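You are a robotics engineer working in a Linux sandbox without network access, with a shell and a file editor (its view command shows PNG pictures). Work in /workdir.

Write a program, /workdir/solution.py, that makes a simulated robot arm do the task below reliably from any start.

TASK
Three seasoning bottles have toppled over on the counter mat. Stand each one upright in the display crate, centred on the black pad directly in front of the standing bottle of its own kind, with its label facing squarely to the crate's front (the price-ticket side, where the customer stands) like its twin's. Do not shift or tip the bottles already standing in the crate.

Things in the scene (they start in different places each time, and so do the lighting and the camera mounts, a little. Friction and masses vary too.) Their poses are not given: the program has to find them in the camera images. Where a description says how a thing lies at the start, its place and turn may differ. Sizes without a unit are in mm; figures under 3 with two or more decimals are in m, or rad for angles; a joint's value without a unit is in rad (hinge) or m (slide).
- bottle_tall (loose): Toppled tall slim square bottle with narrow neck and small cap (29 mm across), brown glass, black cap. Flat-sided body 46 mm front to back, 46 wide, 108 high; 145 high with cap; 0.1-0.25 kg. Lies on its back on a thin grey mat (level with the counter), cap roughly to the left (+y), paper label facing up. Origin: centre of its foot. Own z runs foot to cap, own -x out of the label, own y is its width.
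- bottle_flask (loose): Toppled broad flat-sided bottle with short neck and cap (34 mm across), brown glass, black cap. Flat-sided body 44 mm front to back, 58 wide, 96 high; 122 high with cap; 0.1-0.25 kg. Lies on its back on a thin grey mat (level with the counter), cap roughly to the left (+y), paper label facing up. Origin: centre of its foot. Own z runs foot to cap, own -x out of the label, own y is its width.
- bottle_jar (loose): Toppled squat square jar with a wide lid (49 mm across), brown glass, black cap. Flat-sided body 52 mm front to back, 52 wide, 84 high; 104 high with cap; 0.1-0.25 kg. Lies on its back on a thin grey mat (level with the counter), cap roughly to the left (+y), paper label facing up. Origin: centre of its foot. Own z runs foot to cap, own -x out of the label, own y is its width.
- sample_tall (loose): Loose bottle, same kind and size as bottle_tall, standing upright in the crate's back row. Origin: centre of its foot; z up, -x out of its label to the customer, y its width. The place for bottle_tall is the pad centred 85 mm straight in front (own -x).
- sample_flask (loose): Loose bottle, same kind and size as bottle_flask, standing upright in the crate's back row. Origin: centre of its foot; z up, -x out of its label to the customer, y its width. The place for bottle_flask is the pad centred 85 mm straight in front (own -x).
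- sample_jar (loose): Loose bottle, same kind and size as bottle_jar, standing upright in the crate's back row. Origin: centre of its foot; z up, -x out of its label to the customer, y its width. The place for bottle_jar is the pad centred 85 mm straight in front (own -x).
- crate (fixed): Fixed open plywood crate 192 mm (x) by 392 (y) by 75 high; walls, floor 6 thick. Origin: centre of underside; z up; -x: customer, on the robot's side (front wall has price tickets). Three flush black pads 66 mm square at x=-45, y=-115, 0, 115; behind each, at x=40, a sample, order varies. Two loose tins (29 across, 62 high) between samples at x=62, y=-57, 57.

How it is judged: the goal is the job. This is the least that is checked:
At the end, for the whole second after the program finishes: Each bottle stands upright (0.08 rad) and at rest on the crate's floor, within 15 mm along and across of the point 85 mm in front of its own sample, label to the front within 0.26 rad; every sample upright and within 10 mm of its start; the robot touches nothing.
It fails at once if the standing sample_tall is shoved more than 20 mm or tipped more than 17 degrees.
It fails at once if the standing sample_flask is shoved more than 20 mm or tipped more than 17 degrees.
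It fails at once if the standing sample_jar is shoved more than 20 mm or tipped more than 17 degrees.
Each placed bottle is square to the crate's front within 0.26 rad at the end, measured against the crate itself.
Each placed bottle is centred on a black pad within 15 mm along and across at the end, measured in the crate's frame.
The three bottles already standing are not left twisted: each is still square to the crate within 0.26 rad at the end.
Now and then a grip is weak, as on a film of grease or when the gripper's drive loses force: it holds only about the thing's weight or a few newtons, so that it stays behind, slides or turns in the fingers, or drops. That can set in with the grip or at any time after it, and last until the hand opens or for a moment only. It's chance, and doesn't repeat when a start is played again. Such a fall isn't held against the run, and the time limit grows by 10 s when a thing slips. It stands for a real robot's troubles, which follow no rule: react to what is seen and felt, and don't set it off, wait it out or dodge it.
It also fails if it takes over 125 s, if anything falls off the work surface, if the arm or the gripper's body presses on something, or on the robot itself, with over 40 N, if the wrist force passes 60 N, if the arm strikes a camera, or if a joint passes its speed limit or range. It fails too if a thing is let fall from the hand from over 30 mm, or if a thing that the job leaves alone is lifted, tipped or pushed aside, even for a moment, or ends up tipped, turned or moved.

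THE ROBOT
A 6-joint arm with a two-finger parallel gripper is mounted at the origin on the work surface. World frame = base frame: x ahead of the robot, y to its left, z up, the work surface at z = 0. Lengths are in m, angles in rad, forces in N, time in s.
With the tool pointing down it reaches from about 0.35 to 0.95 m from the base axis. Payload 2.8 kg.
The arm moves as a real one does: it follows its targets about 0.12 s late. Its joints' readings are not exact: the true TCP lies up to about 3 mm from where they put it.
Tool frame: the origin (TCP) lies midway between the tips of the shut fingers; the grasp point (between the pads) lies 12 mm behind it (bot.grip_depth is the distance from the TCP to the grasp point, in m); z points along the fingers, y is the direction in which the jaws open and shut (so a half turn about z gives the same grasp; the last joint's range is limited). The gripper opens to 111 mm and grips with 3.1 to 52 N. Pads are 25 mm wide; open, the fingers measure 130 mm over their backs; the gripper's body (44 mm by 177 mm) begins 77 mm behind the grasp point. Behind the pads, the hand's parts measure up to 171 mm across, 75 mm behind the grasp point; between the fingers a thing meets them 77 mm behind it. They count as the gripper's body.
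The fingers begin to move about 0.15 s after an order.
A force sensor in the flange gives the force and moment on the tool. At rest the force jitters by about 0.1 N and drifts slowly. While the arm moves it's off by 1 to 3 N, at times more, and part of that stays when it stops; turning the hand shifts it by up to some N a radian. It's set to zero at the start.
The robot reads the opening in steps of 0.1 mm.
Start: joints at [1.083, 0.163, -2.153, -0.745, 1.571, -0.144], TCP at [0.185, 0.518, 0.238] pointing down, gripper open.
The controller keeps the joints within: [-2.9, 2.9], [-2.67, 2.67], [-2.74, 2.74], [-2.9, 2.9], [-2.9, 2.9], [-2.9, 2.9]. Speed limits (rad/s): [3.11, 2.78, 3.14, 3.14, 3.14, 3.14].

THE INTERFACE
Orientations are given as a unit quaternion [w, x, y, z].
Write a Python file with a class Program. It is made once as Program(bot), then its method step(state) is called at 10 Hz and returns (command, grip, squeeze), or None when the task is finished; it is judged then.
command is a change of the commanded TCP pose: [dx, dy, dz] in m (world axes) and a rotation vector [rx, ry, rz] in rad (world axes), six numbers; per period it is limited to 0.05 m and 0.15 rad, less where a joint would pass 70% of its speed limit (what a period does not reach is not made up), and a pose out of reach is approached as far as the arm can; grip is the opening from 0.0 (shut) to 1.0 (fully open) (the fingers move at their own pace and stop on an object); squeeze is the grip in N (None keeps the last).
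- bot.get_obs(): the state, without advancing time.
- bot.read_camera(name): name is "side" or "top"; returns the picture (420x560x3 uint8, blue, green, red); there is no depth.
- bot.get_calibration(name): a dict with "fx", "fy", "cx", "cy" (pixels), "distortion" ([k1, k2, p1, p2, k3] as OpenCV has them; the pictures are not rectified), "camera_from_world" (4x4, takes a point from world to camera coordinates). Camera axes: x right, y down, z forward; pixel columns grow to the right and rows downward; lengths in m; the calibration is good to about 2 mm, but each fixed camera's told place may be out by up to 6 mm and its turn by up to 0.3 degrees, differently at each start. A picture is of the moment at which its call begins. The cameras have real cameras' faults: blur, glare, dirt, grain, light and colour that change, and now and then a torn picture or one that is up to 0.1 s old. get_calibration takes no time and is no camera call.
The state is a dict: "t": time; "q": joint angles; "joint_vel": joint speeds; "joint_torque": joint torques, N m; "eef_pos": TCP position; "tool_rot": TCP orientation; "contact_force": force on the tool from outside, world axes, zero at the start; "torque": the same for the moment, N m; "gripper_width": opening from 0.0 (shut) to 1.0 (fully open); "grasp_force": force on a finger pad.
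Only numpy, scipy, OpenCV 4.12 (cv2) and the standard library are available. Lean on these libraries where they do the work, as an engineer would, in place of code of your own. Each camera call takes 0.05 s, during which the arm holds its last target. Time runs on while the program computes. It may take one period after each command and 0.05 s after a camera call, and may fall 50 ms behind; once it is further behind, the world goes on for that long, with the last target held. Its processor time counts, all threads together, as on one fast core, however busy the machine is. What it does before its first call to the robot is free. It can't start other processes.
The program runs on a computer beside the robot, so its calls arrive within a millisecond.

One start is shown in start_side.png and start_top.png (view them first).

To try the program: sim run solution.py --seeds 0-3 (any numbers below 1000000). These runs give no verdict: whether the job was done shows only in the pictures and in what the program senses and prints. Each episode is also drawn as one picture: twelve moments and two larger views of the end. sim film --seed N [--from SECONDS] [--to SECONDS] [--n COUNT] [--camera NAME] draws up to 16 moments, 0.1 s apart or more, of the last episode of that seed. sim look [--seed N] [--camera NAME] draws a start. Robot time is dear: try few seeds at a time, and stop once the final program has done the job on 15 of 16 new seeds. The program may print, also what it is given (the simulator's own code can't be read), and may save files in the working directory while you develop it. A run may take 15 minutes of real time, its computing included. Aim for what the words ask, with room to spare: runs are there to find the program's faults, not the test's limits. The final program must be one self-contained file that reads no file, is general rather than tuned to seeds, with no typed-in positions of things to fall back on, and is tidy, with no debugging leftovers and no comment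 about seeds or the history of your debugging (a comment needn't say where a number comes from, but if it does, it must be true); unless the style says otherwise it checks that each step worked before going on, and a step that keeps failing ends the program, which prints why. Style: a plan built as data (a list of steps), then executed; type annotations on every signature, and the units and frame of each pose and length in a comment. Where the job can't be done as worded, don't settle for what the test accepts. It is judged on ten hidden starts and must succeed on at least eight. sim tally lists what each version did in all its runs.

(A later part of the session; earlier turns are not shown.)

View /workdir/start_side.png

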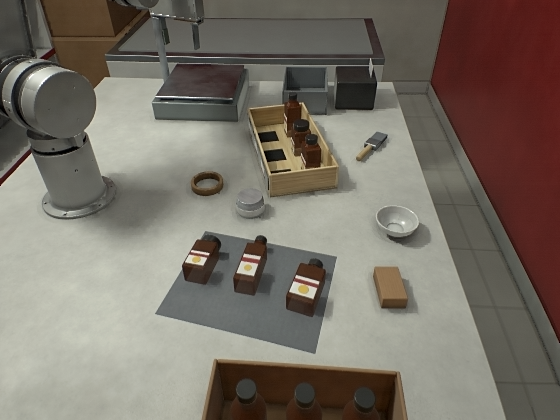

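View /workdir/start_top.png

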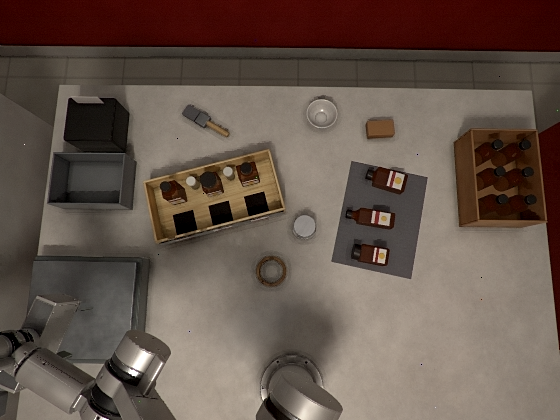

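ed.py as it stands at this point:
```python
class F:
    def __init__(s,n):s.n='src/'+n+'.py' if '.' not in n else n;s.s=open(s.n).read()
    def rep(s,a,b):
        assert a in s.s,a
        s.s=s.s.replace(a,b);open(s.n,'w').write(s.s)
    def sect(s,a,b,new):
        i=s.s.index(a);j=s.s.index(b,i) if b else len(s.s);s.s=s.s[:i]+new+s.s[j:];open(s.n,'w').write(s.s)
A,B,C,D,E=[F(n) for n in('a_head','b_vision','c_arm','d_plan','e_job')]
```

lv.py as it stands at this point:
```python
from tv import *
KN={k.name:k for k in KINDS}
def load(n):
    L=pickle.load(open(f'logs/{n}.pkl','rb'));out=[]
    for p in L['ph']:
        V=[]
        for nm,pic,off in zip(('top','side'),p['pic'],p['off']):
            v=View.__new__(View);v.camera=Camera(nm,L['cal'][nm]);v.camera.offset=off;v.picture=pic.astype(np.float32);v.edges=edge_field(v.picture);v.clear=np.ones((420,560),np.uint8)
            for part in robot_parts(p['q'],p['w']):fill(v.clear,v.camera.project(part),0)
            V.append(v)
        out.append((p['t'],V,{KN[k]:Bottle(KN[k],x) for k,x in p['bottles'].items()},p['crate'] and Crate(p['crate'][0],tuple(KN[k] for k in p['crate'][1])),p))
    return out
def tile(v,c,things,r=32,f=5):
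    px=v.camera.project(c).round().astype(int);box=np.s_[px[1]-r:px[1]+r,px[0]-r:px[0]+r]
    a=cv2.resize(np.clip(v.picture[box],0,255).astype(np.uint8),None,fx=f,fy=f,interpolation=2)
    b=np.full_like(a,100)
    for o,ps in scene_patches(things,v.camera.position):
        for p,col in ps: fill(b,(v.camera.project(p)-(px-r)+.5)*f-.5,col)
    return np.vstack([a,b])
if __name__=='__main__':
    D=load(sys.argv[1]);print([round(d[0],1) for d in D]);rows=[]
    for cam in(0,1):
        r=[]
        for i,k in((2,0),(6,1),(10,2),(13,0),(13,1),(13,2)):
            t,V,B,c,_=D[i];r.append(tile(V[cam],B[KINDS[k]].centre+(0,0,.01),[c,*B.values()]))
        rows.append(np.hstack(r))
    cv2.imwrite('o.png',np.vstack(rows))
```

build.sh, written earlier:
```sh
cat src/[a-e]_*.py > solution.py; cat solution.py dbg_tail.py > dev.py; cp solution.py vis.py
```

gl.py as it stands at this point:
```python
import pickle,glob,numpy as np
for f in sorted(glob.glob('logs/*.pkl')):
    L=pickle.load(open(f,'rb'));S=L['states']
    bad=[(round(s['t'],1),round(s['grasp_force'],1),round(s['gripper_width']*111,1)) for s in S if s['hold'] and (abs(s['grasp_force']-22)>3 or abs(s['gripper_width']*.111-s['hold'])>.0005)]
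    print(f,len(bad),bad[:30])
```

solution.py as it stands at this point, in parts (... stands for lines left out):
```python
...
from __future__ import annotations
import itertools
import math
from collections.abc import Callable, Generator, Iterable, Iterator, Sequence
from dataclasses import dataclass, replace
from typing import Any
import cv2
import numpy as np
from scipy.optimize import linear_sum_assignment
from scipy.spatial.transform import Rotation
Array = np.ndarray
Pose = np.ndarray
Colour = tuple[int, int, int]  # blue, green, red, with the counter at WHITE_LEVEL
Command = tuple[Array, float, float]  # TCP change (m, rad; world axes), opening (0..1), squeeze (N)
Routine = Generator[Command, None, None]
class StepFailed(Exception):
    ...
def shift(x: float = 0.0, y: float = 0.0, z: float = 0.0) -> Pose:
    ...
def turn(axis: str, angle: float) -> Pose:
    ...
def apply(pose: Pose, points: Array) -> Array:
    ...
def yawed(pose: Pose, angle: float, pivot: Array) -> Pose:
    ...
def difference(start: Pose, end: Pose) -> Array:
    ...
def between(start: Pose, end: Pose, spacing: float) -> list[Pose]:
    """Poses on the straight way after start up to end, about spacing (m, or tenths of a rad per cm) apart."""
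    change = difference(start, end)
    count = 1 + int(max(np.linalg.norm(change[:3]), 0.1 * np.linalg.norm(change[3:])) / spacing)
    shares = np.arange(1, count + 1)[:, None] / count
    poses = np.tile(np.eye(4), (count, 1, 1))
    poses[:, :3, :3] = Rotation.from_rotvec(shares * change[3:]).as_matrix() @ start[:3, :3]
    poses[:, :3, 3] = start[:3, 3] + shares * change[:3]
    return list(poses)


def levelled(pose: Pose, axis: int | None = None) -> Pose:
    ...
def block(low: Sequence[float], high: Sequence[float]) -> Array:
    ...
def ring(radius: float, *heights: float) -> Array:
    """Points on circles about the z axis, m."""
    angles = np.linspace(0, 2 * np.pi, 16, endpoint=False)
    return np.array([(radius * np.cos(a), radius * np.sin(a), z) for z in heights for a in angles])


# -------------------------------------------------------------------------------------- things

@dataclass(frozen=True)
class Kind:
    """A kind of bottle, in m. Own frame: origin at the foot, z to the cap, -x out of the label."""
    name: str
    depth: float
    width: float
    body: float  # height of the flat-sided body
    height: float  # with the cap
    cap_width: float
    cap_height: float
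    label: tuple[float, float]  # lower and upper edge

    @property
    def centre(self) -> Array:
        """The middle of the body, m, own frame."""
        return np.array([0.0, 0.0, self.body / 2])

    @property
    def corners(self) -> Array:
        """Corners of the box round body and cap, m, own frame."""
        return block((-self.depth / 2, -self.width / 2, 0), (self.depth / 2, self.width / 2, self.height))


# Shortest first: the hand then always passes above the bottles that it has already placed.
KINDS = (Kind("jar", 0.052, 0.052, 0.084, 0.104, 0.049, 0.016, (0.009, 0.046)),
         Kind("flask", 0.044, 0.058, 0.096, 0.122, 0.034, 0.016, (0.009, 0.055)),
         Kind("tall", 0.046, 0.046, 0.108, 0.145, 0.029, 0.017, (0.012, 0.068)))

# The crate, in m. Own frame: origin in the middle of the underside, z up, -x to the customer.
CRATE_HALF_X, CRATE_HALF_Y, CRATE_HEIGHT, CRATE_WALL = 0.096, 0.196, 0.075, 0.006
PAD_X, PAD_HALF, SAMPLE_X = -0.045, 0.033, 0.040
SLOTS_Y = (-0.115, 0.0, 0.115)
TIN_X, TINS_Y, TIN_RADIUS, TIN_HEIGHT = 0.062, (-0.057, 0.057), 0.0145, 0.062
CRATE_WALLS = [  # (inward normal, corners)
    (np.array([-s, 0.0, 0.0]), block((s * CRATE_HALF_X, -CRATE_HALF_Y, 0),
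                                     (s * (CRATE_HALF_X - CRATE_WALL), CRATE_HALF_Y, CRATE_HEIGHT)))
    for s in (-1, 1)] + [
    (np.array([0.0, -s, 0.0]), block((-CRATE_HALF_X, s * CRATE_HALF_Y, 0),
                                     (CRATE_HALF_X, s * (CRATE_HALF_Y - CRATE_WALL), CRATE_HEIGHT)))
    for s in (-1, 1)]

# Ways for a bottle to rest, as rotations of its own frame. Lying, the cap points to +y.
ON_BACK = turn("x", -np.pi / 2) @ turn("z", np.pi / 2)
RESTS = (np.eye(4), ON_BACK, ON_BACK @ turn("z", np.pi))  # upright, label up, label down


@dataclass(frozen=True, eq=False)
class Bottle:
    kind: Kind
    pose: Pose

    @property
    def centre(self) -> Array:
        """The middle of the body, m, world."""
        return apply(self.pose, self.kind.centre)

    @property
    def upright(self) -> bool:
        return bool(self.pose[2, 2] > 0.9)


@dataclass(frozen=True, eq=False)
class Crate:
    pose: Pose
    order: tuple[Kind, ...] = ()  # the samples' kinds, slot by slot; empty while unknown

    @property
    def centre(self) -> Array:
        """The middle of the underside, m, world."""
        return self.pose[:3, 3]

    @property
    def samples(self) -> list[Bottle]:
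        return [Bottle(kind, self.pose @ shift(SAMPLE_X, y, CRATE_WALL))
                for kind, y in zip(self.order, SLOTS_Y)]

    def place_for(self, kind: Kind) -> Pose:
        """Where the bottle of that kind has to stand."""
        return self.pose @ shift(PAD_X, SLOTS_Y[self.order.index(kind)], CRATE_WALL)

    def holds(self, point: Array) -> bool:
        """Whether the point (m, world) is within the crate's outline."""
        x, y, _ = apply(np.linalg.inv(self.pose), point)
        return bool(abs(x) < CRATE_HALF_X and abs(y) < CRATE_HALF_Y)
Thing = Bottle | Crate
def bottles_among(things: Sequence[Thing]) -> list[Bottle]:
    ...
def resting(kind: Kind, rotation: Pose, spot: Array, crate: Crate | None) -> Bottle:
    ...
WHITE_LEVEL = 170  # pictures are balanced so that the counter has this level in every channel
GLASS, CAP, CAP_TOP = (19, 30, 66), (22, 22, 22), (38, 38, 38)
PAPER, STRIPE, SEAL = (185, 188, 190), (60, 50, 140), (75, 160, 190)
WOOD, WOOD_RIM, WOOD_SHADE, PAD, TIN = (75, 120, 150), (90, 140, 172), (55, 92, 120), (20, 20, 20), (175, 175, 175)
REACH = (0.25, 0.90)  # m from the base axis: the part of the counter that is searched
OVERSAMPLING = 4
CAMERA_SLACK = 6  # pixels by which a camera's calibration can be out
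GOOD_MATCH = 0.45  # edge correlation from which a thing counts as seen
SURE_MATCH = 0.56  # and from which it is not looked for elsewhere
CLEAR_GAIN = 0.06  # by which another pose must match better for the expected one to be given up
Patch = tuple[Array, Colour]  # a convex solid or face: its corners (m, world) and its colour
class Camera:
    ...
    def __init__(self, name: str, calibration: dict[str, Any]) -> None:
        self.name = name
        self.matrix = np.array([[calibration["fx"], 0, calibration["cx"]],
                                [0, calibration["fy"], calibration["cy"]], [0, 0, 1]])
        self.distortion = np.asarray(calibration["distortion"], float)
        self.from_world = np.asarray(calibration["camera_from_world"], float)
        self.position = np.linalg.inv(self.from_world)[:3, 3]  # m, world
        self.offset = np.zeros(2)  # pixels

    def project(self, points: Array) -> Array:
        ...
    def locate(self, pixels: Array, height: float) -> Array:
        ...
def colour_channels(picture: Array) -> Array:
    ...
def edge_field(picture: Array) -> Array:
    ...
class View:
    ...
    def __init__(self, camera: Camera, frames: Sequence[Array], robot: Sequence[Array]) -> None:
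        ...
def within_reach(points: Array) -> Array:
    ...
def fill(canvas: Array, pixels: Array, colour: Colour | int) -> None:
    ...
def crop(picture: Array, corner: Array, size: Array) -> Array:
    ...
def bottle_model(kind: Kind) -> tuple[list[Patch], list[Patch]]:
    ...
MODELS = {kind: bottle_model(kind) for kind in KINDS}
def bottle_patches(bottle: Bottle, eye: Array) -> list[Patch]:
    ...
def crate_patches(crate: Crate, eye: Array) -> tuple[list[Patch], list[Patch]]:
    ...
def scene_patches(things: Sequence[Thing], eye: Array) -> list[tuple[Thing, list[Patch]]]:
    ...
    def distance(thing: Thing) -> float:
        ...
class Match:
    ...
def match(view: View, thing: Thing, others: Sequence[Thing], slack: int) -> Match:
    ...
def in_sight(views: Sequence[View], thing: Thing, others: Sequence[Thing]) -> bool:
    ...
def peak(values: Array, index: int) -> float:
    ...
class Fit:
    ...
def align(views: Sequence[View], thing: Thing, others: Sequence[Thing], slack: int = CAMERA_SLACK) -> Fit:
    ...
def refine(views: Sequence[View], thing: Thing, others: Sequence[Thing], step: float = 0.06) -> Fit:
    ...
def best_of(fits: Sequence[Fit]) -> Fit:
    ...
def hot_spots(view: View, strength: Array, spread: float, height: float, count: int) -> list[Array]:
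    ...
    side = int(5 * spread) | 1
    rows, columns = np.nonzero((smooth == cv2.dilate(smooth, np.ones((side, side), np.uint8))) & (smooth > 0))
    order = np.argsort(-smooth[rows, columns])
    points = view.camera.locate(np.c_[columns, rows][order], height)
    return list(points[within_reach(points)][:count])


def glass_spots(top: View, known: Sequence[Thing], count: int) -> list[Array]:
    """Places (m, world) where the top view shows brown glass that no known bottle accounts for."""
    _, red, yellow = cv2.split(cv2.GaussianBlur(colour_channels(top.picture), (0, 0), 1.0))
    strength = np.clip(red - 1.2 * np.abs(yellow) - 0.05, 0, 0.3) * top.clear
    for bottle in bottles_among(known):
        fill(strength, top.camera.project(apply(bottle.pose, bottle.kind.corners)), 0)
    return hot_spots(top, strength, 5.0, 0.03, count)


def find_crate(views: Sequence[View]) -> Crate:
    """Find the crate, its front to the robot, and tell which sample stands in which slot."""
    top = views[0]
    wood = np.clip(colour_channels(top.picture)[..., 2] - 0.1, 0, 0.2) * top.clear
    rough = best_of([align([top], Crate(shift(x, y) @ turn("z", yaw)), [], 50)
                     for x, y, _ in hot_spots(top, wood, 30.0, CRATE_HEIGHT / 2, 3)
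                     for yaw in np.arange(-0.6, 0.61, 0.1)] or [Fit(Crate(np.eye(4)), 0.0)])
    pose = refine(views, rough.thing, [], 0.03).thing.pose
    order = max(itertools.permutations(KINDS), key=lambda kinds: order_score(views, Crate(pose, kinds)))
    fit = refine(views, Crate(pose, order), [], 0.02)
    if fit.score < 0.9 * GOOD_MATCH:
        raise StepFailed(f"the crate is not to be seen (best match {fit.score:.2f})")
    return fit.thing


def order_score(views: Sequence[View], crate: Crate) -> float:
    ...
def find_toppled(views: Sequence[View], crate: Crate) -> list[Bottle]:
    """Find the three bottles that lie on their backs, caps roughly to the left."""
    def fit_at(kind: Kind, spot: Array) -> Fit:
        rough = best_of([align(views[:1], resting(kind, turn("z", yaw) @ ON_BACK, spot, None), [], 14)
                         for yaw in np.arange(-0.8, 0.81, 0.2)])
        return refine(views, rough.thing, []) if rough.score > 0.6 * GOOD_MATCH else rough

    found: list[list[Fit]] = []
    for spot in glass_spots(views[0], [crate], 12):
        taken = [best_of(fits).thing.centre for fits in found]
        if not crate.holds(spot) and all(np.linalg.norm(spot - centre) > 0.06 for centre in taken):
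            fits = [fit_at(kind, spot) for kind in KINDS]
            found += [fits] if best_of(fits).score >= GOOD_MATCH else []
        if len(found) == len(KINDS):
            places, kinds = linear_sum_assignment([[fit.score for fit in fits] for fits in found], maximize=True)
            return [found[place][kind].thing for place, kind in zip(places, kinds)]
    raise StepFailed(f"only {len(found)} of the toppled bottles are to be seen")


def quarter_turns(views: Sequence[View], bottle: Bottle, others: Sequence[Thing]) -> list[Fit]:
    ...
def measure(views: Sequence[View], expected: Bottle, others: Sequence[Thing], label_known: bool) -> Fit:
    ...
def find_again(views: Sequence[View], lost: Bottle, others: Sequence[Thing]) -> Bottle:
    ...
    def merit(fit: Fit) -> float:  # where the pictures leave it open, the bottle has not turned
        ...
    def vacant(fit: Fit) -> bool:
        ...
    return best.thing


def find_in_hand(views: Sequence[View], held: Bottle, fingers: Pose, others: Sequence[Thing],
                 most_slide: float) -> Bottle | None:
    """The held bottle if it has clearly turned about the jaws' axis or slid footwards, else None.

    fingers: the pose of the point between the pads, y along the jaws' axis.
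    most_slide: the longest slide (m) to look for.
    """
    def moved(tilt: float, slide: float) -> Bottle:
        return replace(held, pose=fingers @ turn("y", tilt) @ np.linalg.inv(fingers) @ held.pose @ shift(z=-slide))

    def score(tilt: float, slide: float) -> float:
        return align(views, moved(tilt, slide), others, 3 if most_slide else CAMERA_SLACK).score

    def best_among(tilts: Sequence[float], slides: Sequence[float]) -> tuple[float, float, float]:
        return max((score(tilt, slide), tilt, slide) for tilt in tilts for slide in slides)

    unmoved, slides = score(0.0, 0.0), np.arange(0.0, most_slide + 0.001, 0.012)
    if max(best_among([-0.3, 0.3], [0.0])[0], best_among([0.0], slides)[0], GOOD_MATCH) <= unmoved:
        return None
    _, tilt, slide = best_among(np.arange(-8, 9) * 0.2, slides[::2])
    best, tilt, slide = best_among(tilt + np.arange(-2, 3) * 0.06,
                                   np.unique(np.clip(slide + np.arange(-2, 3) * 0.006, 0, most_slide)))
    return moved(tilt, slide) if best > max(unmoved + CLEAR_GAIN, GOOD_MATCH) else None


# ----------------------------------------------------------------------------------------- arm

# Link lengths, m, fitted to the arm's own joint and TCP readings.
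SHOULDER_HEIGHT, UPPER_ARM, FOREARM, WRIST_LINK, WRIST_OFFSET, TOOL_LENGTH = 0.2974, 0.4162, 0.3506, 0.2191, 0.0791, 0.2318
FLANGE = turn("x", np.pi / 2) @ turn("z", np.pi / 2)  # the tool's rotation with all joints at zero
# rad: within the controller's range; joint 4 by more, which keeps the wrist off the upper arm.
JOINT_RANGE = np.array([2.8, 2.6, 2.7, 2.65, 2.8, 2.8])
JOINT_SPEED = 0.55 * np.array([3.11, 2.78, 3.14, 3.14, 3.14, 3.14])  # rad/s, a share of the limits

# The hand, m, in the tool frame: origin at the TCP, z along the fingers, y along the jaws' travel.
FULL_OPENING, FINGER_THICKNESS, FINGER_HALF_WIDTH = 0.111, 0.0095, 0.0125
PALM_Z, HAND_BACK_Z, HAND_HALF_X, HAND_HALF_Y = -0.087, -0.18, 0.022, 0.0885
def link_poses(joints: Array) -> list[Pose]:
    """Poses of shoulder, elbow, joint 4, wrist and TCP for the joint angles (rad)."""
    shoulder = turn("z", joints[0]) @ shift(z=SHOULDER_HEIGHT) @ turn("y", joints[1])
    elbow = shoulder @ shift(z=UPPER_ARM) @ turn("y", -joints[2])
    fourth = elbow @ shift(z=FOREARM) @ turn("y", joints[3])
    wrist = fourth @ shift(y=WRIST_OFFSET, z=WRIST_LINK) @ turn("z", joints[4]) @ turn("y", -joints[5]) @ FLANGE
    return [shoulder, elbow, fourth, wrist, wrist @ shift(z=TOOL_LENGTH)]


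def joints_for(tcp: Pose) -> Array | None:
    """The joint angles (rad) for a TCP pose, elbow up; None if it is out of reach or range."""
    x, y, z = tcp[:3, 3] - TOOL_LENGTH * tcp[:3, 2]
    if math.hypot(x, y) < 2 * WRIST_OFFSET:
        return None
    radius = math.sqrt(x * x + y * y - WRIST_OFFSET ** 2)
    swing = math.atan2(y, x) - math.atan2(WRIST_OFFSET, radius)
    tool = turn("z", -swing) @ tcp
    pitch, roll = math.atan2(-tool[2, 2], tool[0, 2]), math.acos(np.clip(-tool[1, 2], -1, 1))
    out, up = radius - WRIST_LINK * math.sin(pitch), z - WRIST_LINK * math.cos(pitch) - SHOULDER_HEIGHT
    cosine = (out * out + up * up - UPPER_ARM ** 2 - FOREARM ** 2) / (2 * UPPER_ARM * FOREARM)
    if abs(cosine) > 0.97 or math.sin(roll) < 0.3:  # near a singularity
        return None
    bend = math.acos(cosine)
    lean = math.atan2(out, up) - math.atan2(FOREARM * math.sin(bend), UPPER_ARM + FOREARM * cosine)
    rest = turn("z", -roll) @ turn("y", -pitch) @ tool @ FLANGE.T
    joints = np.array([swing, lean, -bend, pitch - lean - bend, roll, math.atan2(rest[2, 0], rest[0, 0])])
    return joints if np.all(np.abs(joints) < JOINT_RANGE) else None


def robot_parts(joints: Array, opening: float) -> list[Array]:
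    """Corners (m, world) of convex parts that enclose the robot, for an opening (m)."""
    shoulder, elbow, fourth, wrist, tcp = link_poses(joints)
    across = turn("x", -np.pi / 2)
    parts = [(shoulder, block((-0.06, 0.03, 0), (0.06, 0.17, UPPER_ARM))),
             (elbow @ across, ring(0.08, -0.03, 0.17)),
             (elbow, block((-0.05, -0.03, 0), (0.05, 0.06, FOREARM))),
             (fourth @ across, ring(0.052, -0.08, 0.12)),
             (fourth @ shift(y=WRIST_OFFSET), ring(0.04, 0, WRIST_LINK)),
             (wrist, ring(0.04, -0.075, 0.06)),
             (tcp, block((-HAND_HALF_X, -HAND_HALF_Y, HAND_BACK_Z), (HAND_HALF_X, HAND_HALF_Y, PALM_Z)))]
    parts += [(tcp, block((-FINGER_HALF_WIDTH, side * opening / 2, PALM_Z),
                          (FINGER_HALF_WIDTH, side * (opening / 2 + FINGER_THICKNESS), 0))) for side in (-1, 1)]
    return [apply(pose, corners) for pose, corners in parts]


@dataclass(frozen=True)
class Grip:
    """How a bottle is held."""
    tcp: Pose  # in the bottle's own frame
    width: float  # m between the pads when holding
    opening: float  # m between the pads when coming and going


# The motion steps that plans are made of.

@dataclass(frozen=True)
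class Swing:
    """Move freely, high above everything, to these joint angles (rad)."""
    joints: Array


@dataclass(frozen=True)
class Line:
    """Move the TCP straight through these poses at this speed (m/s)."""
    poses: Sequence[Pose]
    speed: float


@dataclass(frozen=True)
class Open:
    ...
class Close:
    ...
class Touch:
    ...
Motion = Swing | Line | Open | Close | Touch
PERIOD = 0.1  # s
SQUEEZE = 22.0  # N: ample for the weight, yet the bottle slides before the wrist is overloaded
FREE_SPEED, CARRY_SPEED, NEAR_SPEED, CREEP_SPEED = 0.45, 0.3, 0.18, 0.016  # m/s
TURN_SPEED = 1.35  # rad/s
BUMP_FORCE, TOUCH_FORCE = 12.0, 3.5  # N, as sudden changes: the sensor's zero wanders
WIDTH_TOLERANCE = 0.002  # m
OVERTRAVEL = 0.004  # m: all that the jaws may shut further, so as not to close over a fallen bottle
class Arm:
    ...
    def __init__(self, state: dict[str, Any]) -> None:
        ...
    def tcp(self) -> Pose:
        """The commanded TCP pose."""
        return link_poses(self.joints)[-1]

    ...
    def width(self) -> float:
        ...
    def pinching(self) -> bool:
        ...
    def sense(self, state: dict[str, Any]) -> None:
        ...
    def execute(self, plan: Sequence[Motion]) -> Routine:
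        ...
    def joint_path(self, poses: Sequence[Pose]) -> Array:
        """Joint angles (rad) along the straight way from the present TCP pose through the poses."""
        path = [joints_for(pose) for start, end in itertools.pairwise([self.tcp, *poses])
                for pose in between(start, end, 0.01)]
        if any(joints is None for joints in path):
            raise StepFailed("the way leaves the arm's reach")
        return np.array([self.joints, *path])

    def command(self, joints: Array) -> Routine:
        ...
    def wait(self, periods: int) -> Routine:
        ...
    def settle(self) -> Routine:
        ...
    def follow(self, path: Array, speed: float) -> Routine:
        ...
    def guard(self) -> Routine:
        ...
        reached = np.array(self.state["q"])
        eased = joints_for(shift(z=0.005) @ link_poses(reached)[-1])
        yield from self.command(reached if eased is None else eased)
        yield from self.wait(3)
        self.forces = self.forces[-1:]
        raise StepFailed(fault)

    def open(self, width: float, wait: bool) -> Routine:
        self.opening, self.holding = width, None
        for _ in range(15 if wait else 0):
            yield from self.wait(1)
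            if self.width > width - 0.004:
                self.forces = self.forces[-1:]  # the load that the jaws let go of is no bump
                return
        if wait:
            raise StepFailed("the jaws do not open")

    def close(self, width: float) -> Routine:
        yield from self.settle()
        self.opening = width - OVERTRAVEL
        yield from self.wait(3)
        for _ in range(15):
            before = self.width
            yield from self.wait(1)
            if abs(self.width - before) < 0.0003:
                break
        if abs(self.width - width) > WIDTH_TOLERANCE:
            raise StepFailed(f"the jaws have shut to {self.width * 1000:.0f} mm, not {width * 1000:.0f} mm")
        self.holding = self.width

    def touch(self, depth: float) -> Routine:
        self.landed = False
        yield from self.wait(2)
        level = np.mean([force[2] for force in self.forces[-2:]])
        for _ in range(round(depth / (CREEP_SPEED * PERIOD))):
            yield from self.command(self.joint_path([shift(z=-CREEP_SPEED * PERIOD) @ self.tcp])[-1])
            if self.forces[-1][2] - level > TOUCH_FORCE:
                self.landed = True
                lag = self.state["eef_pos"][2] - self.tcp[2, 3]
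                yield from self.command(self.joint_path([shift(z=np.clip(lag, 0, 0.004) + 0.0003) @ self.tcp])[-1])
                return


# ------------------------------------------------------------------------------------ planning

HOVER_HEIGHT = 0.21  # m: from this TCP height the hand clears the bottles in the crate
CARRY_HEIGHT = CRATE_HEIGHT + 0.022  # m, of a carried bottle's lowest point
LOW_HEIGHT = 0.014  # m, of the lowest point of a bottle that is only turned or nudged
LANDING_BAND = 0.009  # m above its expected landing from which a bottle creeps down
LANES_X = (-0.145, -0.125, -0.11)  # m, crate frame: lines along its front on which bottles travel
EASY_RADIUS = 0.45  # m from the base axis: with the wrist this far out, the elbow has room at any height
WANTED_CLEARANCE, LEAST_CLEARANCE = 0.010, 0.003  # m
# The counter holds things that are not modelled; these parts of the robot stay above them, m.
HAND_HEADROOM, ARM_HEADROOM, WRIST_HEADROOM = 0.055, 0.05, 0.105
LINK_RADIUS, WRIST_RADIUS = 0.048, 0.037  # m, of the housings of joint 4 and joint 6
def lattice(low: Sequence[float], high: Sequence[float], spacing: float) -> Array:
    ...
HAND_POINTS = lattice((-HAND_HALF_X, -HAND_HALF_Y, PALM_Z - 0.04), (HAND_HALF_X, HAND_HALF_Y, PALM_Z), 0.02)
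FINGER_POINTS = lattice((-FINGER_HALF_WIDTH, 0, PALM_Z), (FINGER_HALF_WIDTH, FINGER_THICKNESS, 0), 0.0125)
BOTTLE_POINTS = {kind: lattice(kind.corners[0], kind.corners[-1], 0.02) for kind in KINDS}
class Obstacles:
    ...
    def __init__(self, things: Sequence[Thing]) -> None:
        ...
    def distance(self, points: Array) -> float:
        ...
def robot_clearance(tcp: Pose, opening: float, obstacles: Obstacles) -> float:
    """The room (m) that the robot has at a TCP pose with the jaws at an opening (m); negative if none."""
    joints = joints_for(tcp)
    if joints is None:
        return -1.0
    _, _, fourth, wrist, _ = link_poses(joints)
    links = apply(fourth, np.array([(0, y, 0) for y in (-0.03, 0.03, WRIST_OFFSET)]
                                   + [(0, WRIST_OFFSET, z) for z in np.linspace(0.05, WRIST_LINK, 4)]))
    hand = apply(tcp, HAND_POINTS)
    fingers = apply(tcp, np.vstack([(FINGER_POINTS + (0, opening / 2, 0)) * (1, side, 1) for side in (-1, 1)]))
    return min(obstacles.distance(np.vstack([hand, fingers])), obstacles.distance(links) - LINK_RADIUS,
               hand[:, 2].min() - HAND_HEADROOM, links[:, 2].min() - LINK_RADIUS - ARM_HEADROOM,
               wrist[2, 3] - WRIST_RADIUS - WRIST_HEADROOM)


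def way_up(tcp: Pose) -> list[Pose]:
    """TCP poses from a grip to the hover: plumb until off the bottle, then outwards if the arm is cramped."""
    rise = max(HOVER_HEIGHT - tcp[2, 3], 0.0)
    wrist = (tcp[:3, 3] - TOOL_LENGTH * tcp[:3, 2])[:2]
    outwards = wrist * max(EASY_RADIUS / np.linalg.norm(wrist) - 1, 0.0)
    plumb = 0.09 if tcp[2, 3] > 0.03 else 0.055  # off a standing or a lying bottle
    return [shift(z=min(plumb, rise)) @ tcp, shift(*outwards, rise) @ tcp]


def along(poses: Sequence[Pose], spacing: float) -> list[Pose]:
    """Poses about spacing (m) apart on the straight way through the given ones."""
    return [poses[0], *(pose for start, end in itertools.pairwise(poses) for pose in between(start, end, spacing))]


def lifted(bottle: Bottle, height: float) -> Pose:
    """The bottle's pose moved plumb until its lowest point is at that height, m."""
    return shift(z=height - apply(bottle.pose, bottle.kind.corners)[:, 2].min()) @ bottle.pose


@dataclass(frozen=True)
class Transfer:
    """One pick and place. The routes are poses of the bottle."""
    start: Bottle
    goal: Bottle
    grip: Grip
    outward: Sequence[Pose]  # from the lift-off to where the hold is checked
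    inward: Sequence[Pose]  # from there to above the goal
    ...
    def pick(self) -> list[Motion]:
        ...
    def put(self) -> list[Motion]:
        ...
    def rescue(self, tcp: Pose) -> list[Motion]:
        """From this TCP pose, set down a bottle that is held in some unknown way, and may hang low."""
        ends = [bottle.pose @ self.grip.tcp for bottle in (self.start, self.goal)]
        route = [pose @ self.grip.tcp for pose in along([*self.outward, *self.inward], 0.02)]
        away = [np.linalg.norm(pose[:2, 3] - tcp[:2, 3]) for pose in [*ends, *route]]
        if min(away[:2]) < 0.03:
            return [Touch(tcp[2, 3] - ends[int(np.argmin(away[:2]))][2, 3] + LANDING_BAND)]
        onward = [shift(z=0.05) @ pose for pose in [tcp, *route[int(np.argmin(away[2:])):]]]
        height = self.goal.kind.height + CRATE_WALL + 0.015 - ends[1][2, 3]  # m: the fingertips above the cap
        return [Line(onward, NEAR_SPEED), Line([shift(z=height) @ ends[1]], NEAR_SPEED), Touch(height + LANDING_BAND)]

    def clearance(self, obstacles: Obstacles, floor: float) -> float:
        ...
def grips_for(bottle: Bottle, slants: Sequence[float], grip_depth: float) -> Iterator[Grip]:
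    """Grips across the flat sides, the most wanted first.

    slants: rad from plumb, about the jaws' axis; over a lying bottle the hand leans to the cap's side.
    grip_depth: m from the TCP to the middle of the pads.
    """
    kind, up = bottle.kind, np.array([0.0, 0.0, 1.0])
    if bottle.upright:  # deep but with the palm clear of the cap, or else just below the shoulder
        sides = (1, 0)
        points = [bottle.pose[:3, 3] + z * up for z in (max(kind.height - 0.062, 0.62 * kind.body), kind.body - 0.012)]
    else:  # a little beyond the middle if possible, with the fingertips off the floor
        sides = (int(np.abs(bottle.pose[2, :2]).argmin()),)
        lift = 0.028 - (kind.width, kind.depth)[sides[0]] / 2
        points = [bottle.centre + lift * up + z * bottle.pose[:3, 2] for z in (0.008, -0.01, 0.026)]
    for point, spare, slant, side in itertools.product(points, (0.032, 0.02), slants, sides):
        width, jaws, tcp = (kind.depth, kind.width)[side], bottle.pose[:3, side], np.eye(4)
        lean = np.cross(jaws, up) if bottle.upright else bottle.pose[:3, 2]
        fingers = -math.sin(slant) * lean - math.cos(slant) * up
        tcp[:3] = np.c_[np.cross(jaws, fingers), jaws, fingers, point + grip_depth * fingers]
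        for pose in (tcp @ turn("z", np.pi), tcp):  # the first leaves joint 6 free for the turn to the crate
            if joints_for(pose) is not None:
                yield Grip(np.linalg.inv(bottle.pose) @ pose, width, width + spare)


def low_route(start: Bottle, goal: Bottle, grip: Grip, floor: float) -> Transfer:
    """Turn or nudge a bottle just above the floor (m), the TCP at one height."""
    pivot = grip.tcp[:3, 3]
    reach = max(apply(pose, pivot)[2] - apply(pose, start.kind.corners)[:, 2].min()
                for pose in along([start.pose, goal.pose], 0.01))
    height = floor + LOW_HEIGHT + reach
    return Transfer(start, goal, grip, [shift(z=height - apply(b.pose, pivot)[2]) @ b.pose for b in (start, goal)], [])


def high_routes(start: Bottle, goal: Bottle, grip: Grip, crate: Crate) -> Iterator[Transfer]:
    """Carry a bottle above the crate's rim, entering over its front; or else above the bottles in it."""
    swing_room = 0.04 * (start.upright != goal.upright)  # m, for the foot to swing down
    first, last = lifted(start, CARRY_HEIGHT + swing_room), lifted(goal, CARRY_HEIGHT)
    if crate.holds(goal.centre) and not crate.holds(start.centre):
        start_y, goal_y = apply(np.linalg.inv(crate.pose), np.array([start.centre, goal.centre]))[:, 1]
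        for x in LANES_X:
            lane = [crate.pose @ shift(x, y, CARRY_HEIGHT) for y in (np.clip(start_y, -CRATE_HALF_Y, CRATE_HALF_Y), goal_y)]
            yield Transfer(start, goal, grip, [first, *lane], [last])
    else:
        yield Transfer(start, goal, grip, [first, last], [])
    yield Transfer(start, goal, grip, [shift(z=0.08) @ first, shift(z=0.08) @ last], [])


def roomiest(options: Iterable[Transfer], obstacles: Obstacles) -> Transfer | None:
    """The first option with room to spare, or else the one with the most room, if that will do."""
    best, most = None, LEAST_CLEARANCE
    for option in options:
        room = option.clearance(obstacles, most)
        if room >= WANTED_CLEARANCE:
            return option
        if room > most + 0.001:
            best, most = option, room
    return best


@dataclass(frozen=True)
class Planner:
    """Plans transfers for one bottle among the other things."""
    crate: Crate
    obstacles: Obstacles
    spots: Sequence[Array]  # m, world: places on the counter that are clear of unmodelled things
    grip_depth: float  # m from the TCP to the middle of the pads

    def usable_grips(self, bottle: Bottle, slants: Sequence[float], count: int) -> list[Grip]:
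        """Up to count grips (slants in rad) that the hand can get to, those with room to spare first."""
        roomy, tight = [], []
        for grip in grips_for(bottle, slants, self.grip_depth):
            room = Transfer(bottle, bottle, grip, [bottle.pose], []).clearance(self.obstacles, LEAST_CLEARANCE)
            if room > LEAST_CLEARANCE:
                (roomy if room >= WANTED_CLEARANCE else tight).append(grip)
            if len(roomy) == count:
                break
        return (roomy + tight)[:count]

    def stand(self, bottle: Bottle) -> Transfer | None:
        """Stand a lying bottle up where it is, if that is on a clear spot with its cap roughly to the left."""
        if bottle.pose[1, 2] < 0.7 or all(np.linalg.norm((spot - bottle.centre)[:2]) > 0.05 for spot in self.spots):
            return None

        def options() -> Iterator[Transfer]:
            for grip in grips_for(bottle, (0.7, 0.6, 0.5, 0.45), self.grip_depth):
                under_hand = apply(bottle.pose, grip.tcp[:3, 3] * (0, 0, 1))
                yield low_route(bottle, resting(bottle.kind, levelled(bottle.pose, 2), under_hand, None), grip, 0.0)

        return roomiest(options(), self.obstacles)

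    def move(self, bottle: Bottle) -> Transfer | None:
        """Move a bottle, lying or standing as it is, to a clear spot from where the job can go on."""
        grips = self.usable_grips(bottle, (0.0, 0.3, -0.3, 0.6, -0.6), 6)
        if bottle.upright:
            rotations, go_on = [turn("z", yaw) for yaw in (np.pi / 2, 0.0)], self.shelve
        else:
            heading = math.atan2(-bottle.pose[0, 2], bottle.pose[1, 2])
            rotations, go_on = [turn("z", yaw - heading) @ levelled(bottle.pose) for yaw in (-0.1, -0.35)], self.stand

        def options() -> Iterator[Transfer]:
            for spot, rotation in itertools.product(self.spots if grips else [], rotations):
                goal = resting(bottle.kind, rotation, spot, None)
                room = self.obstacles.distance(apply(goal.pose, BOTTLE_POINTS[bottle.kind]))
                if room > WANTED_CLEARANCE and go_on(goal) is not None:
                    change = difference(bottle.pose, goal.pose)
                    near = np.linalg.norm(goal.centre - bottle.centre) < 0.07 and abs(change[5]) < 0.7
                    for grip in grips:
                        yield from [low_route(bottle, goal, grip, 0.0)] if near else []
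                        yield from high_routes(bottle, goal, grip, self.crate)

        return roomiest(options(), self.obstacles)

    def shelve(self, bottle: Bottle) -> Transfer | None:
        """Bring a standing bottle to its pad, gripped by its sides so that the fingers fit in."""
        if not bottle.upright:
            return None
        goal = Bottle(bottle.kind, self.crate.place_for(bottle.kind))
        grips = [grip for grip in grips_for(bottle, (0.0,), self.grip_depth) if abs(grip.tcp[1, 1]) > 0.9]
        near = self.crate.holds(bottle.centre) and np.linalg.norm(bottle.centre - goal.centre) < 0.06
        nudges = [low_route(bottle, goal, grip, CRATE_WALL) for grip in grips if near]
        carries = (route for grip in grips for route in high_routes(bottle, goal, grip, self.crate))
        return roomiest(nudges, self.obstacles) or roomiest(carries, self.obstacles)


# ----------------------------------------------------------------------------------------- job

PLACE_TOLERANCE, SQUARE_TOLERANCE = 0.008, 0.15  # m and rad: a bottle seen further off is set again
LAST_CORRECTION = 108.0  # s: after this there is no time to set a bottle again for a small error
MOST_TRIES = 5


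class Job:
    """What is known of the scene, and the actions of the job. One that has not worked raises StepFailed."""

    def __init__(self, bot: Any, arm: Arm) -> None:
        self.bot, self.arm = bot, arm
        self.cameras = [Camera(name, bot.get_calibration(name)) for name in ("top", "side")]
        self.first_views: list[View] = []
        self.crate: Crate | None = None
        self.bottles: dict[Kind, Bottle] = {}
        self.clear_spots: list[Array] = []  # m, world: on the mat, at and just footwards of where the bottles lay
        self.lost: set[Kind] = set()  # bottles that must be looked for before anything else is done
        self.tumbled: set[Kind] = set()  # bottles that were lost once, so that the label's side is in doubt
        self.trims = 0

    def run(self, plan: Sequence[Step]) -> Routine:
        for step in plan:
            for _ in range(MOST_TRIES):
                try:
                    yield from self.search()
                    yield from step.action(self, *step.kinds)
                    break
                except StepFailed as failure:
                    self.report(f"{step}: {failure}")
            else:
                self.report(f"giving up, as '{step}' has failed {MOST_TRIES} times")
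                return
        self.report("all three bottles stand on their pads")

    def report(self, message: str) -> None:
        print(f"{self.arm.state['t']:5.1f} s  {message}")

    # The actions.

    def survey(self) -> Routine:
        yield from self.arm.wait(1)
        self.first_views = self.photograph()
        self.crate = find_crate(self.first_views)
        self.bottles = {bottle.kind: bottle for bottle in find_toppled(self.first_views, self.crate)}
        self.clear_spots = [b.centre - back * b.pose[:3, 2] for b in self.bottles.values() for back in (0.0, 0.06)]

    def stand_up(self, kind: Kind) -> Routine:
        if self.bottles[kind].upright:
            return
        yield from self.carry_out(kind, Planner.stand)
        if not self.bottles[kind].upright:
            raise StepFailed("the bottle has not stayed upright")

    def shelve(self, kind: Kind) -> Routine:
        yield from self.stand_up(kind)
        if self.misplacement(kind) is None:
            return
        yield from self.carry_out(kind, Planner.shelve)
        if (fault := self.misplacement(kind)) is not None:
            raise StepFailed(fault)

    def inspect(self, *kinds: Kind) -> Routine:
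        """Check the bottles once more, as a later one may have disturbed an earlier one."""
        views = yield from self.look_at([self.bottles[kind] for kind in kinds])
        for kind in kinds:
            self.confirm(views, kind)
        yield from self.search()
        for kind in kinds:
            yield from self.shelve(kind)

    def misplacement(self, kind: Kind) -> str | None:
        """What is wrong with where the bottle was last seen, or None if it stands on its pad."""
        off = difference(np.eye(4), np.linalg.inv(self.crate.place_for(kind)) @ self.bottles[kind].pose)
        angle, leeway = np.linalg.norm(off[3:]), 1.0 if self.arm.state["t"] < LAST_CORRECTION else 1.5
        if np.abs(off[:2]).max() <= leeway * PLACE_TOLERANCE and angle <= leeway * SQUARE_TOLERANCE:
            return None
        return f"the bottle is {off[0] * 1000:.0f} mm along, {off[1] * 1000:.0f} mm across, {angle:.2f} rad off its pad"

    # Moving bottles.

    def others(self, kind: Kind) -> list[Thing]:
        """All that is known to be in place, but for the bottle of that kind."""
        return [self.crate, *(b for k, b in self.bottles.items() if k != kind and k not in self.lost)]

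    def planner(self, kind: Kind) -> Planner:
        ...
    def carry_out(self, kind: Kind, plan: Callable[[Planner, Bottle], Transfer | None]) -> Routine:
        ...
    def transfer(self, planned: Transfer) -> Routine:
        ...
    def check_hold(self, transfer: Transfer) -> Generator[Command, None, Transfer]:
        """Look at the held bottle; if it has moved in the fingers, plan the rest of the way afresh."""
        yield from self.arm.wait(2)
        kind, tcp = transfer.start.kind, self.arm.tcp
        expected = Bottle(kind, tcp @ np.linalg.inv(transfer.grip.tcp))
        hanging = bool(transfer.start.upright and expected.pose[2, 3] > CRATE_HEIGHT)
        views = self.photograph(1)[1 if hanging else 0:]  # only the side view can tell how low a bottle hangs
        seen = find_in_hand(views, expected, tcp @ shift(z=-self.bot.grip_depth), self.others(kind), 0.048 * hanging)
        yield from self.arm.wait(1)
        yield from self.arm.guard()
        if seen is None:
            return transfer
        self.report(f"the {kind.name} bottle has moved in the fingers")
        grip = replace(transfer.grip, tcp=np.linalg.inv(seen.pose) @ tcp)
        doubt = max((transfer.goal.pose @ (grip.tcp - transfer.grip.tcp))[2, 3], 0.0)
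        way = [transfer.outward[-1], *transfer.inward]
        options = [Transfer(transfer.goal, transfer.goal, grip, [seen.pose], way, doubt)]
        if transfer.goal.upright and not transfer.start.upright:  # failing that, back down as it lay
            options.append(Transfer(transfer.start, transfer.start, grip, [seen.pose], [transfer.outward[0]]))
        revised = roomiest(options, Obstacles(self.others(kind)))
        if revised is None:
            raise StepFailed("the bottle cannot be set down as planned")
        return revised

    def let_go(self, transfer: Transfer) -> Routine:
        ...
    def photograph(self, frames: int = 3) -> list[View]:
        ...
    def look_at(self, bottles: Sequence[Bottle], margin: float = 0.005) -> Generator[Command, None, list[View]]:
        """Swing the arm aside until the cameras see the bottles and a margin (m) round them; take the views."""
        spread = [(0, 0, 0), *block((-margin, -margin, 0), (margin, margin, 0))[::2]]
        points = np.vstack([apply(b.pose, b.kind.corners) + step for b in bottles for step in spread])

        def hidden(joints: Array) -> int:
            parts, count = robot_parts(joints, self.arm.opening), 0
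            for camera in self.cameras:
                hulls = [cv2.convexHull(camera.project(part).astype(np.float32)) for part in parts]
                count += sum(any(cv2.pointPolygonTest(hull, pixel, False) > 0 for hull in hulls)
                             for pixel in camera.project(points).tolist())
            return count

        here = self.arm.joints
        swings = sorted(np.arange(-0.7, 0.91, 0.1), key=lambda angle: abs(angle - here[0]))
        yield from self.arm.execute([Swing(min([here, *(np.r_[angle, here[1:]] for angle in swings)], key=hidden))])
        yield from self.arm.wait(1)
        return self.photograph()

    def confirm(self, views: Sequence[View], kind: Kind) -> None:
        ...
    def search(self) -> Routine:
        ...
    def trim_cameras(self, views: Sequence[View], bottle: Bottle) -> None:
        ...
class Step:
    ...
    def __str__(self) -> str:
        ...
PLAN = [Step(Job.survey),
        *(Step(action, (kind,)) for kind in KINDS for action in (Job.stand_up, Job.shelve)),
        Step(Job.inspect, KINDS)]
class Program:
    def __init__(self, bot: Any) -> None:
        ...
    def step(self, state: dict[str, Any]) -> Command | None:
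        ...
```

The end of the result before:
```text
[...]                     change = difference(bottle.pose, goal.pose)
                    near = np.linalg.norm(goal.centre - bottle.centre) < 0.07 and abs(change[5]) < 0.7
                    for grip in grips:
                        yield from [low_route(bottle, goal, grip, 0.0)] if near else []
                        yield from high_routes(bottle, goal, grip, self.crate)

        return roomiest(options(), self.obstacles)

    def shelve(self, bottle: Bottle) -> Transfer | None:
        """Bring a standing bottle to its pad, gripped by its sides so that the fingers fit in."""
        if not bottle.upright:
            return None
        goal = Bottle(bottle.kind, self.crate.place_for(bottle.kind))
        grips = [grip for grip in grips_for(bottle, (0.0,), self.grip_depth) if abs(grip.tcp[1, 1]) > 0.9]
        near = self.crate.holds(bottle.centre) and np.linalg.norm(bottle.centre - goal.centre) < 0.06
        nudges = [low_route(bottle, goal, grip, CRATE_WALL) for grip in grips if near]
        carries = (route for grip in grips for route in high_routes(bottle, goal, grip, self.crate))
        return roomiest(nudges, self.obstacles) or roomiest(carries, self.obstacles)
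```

```bash
cd /workdir; export OMP_NUM_THREADS=1 OPENBLAS_NUM_THREADS=1; python3 - <<'EOF'
from ed import *
A.rep('''"""Poses on the straight way after start up to end, about spacing (m, or tenths of a rad per cm) apart."""''','''"""Poses on the straight way after start up to end, at most spacing (m) apart; 1 rad counts as 0.1 m."""''')
A.rep("    kind: Kind\n    pose: Pose\n","    kind: Kind\n    pose: Pose  # m, world\n");A.rep("class Crate:\n    pose: Pose\n","class Crate:\n    pose: Pose  # m, world\n")
A.rep("Where the bottle of that kind has to stand.","Where the bottle of that kind has to stand, m, world.")
A.rep("    label: tuple[float, float]  # lower and upper edge","    label: tuple[float, float]  # heights of its lower and upper edge")
B.rep("self.from_world = np.asarray(calibration[\"camera_from_world\"], float)","self.from_world = np.asarray(calibration[\"camera_from_world\"], float)  # m, world to camera frame")
B.rep('''def glass_spots(top: View, known: Sequence[Thing], count: int) -> list[Array]:
    """Places (m, world) where the top view shows brown glass that no known bottle accounts for."""
    _, red, yellow = cv2.split(cv2.GaussianBlur(colour_channels(top.picture), (0, 0), 1.0))
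    strength = np.clip(red - 1.2 * np.abs(yellow) - 0.05, 0, 0.3) * top.clear
    for bottle in bottles_among(known):
        fill(strength, top.camera.project(apply(bottle.pose, bottle.kind.corners)), 0)
    return hot_spots(top, strength, 5.0, 0.03, count)''','''def glass_spots(view: View, known: Sequence[Thing], count: int) -> list[Array]:
    """Places (m, world) where the view shows brown glass that no known bottle accounts for."""
    _, red, yellow = cv2.split(cv2.GaussianBlur(colour_channels(view.picture), (0, 0), 1.0))
    strength = np.clip(red - 1.2 * np.abs(yellow) - 0.05, 0, 0.3) * view.clear
    for bottle in bottles_among(known):
        fill(strength, view.camera.project(apply(bottle.pose, bottle.kind.corners)), 0)
    return hot_spots(view, strength, 5.0, 0.03, count)''')
B.sect("    rough = best_of([align([top], Crate","    pose = refine(views, rough",'''    spots = hot_spots(top, wood, 30.0, CRATE_HEIGHT / 2, 3)
    if not spots:
        raise StepFailed("there is nothing of the crate's colour to be seen")
    rough = best_of([align([top], Crate(shift(x, y) @ turn("z", yaw)), [], 50)
                     for x, y, _ in spots for yaw in np.arange(-0.6, 0.61, 0.1)])
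''')
B.rep("""    def fit_at(kind: Kind, spot: Array) -> Fit:
        rough = best_of([align(views[:1],""","""    def fit_at(kind: Kind, view: View, spot: Array) -> Fit:  # spot: m, world
        rough = best_of([align([view],""")
B.rep("    for spot in glass_spots(views[0], [crate], 12):","    for view, spot in ((view, spot) for view in views for spot in glass_spots(view, [crate], 10)):")
B.rep("fit_at(kind, spot)","fit_at(kind, view, spot)")
B.rep("    def moved(tilt: float, slide: float) -> Bottle:\n","    def moved(tilt: float, slide: float) -> Bottle:  # rad and m\n")
B.rep("fingers: the pose of the point between the pads, y","fingers: the pose (m, world) of the point between the pads, y")
C.rep("SHOULDER_HEIGHT, UPPER_ARM, FOREARM, WRIST_LINK, WRIST_OFFSET, TOOL_LENGTH = 0.2974, 0.4162, 0.3506, 0.2191, 0.0791, 0.2318","SHOULDER_HEIGHT, UPPER_ARM, FOREARM = 0.2974, 0.4162, 0.3506\nWRIST_LINK, WRIST_OFFSET, TOOL_LENGTH = 0.2191, 0.0791, 0.2318")
C.rep("Poses of shoulder,","Poses (m, world) of shoulder,");C.rep("for a TCP pose, elbow","for a TCP pose (m, world), elbow");C.rep("tcp: Pose  # in the","tcp: Pose  # m, in the")
C.rep("straight through these poses at","straight through these poses (m, world) at");C.rep("The commanded TCP pose.","The commanded TCP pose, m, world.");C.rep("TCP pose through the poses.","TCP pose through the poses (m, world).")
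C.rep("    def open(self, width: float, wait: bool) -> Routine:\n","    def open(self, width: float, wait: bool) -> Routine:\n        \"\"\"Open the jaws to width (m).\"\"\"\n")
C.rep("    def close(self, width: float) -> Routine:\n","    def close(self, width: float) -> Routine:\n        \"\"\"Shut the jaws, and check that they have stopped on something of that width (m).\"\"\"\n")
C.rep("    def touch(self, depth: float) -> Routine:\n","    def touch(self, depth: float) -> Routine:\n        \"\"\"Creep down by at most depth (m); on landing, take back what the arm has not yet followed.\"\"\"\n")
C.rep("""                lag = self.state["eef_pos"][2] - self.tcp[2, 3]
""","""                lag = self.state["eef_pos"][2] - self.tcp[2, 3]  # m
""")
D.rep("at a TCP pose with the jaws at an opening (m); negative if none.","at a TCP pose (m, world) with an opening (m); negative if none.")
D.rep('''"""TCP poses from a grip to the hover: plumb until off the bottle, then outwards if the arm is cramped."""''','''"""TCP poses (m, world) up to the hover: plumb until off the bottle, then outwards if the arm is cramped."""''')
D.rep("  # off a standing or a lying bottle","  # m, off a standing or a lying bottle")
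D.rep("Poses about spacing (m) apart on","Poses (m, world) about spacing (m) apart on");D.rep("The bottle's pose moved plumb until its lowest point is at that height, m.","The bottle's pose (m, world) moved plumb until its lowest point is at that height (m).")
D.rep("The routes are poses of the bottle.","The routes are poses of the bottle, m, world.");D.rep("From this TCP pose, set","From this TCP pose (m, world), set")
D.rep("        onward = [shift(z=0.05)","        sag = 0.05  # m by which it may have slid\n        onward = [shift(z=sag)")
D.sect("    swing_room =","def roomiest",'''    first, last = lifted(start, CARRY_HEIGHT), lifted(goal, CARRY_HEIGHT)
    if crate.holds(goal.centre) and not crate.holds(start.centre):
        ends_y = apply(np.linalg.inv(crate.pose), np.array([start.centre, goal.centre]))[:, 1]  # m, crate frame
        for x in LANES_X:
            lane = [crate.pose @ shift(x, y, CARRY_HEIGHT) for y in np.clip(ends_y, -CRATE_HALF_Y, CRATE_HALF_Y)]
            yield Transfer(start, goal, grip, [first, *lane], [last])
    else:
        yield Transfer(start, goal, grip, [first, last], [])
    yield Transfer(start, goal, grip, [lifted(start, OVERHEAD_HEIGHT), lifted(goal, OVERHEAD_HEIGHT)], [])


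''')
D.rep("LOW_HEIGHT = 0.014","OVERHEAD_HEIGHT = 0.175  # m, the same when it has to pass over the bottles in the crate\nLOW_HEIGHT = 0.014")
D.rep("    if bottle.upright:  # deep but","    # The points at which to grip are in m, world.\n    if bottle.upright:  # deep but")
D.rep("    pivot = grip.tcp[:3, 3]\n","    pivot = grip.tcp[:3, 3]  # m, bottle frame\n")
D.rep("under_hand = apply(bottle.pose, grip.tcp[:3, 3] * (0, 0, 1))","under_hand = apply(bottle.pose, grip.tcp[:3, 3] * (0, 0, 1))  # m, world")
E.rep("        options = [Transfer(transfer.goal","        # Only the set-down is still to come, so the options start and end at the same place.\n        options = [Transfer(transfer.goal")
E.rep("(grip.tcp - transfer.grip.tcp))[2, 3], 0.0)","(grip.tcp - transfer.grip.tcp))[2, 3], 0.0)  # m")
E.sect("        for kind in kinds:\n            yield from self.shelve(kind)","    # Moving bottles.",'''        for kind in kinds:
            yield from self.shelve(kind)
            self.report(self.whereabouts(kind))

    def offset(self, kind: Kind) -> tuple[float, float, float]:
        """How far the bottle was last seen from its place: along and across (m, crate frame), and turned (rad)."""
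        off = difference(np.eye(4), np.linalg.inv(self.crate.place_for(kind)) @ self.bottles[kind].pose)
        return off[0], off[1], float(np.linalg.norm(off[3:]))

    def whereabouts(self, kind: Kind) -> str:
        x, y, angle = self.offset(kind)
        return f"the {kind.name} bottle is {x * 1000:+.0f} mm, {y * 1000:+.0f} mm and {angle:.2f} rad off its pad"

    def on_pad(self, kind: Kind) -> bool:
        x, y, angle = self.offset(kind)
        leeway = 1.0 if self.arm.state["t"] < LAST_CORRECTION else 1.5
        return max(abs(x), abs(y)) <= leeway * PLACE_TOLERANCE and angle <= leeway * SQUARE_TOLERANCE

''')
E.rep("        if self.misplacement(kind) is None:","        if self.on_pad(kind):")
E.rep("        if (fault := self.misplacement(kind)) is not None:\n            raise StepFailed(fault)","        if not self.on_pad(kind):\n            raise StepFailed(self.whereabouts(kind))")
E.rep("        points = np.vstack([apply(b.pose, b.kind.corners) + step for b in bottles for step in spread])","        points = np.vstack([apply(b.pose, b.kind.corners) + step for b in bottles for step in spread])  # m, world")
E.rep("key=lambda angle: abs(angle - here[0]))","key=lambda angle: abs(angle - here[0]))  # rad, joint 1")
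EOF
sh build.sh; awk 'length>120{print FILENAME": "FNR": "length}' solution.py; python3 -m pyflakes solution.py 2>&1 | head; python3 mock.py none,drop,turn,slide 0-11 > m.txt; grep -c ' ok ' m.txt; grep -e BAD -e RELEASE m.txt | cut -c1-420
cat > t3.py <<'E'
from lv import *
for f in sorted(glob.glob('logs/*.pkl')):
    L=pickle.load(open(f,'rb'));S=L['states'];F=np.array([s['contact_force'] for s in S]);p=L['ph'][-1];c=Crate(p['crate'][0],tuple(KN[k] for k in p['crate'][1]));ob=Obstacles([c])
    sud=[np.linalg.norm(F[i]-np.median(F[i-7:i-1],0)) for i in range(8,len(S)) if np.abs(S[i]['joint_vel']).max()>.4 and np.abs(F[i-8:i,2]-F[i,2]).max()<12]
    d=[]
    for s in S:
        T=link_poses(s['q'])[-1];w=s['gripper_width']*.111
        d.append(ob.distance(apply(T,np.vstack([HAND_POINTS]+[(FINGER_POINTS+(0,w/2,0))*(1,e,1) for e in(-1,1)]))))
    print(f,'sudden',round(max(sud),1),'min room',round(min(d)*1e3),S[int(np.argmin(d))]['t'].__round__(1),'J4 z',round(min(link_poses(s['q'])[2][2,3] for s in S),3))
E
python3 t3.py; python3 tv.py | grep -v '^    ' | cut -c1-90
```

```text
48
logs/30708.pkl sudden 4.2 min room 2 25.0 J4 z 0.125
logs/49035.pkl sudden 3.7 min room 31 36.3 J4 z 0.112
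logs/68991.pkl sudden 6.2 min room 29 41.6 J4 z 0.134
logs/86250.pkl sudden 4.1 min room 8 28.0 J4 z 0.15
0 0.15 0.86 1.53 [0.609 0.218] 0.08 ['flask', 'tall', 'jar'] [3.97 2.83] [(0.59, [-0.2, -1
1 0.12 0.88 1.15 [0.537 0.219] 0.24 ['jar', 'flask', 'tall'] [3.42 2.53] [(0.55, [-0.4, 0.
2 0.12 0.81 1.14 [0.607 0.231] 0.11 ['jar', 'tall', 'flask'] [3.66 2.98] [(0.56, [0.1, -1.
3 0.12 0.98 1.43 [0.559 0.247] 0.35 ['tall', 'jar', 'flask'] [4.22 3.18] [(0.58, [-1.6, 1.
4 0.12 0.94 1.26 [0.605 0.267] 0.16 ['flask', 'tall', 'jar'] [3.77 2.7 ] [(0.59, [0.2, -0.
5 0.11 0.70 1.21 [0.572 0.2  ] 0.15 ['jar', 'flask', 'tall'] [3.93 3.02] [(0.58, [0.3, -0.
6 0.13 0.88 1.23 [0.621 0.232] 0.3 ['jar', 'tall', 'flask'] [4.63 3.59] [(0.64, [-0.7, -0.
7 0.13 0.63 1.08 [0.59  0.233] 0.19 ['jar', 'tall', 'flask'] [4.1  3.33] [(0.71, [0.2, 0.6
8 0.12 0.89 1.45 [0.595 0.223] 0.12 ['jar', 'tall', 'flask'] [4.29 3.35] [(0.56, [1.5, -0.
9 0.18 0.86 1.33 [0.543 0.216] 0.09 ['flask', 'jar', 'tall'] [4.86 3.92] [(0.71, [0.3, 0.8
10 0.12 0.67 1.39 [0.583 0.261] 0.3 ['tall', 'flask', 'jar'] [3.89 2.77] [(0.53, [-0.2, -3
11 0.12 0.92 1.36 [0.536 0.248] 0.13 ['tall', 'jar', 'flask'] [4.28 3.35] [(0.61, [-0.1, -
12 0.11 1.32 1.50 [0.626 0.239] 0.15 ['tall', 'flask', 'jar'] [3.3 2.5] [(0.59, [-0.1, -1.
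13 0.15 1.30 1.60 [0.614 0.22 ] 0.32 ['jar', 'tall', 'flask'] [3.91 2.9 ] [(0.55, [-1.5, -
14 0.11 0.59 0.85 [0.604 0.227] 0.09 ['flask', 'tall', 'jar'] [3.79 2.81] [(0.55, [-0.7, -
15 0.13 0.76 0.99 [0.569 0.179] 0.18 ['tall', 'jar', 'flask'] [4.18 3.14] [(0.58, [-0.1, 0
16 0.13 1.41 0.98 [0.58 0.19] 0.18 ['flask', 'jar', 'tall'] [3.9  3.14] [(0.62, [-0.7, 0.4
17 0.16 1.21 1.62 [0.596 0.231] 0.1 ['flask', 'jar', 'tall'] [4.58 3.62] [(0.63, [0.9, -0.
18 0.16 1.17 1.11 [0.575 0.26 ] 0.1 ['tall', 'jar', 'flask'] [4.21 3.25] [(0.55, [-0.4, -0
19 0.14 1.05 1.76 [0.535 0.21 ] 0.23 ['jar', 'tall', 'flask'] [4.54 3.64] [(0.69, [-0.4, 0
```

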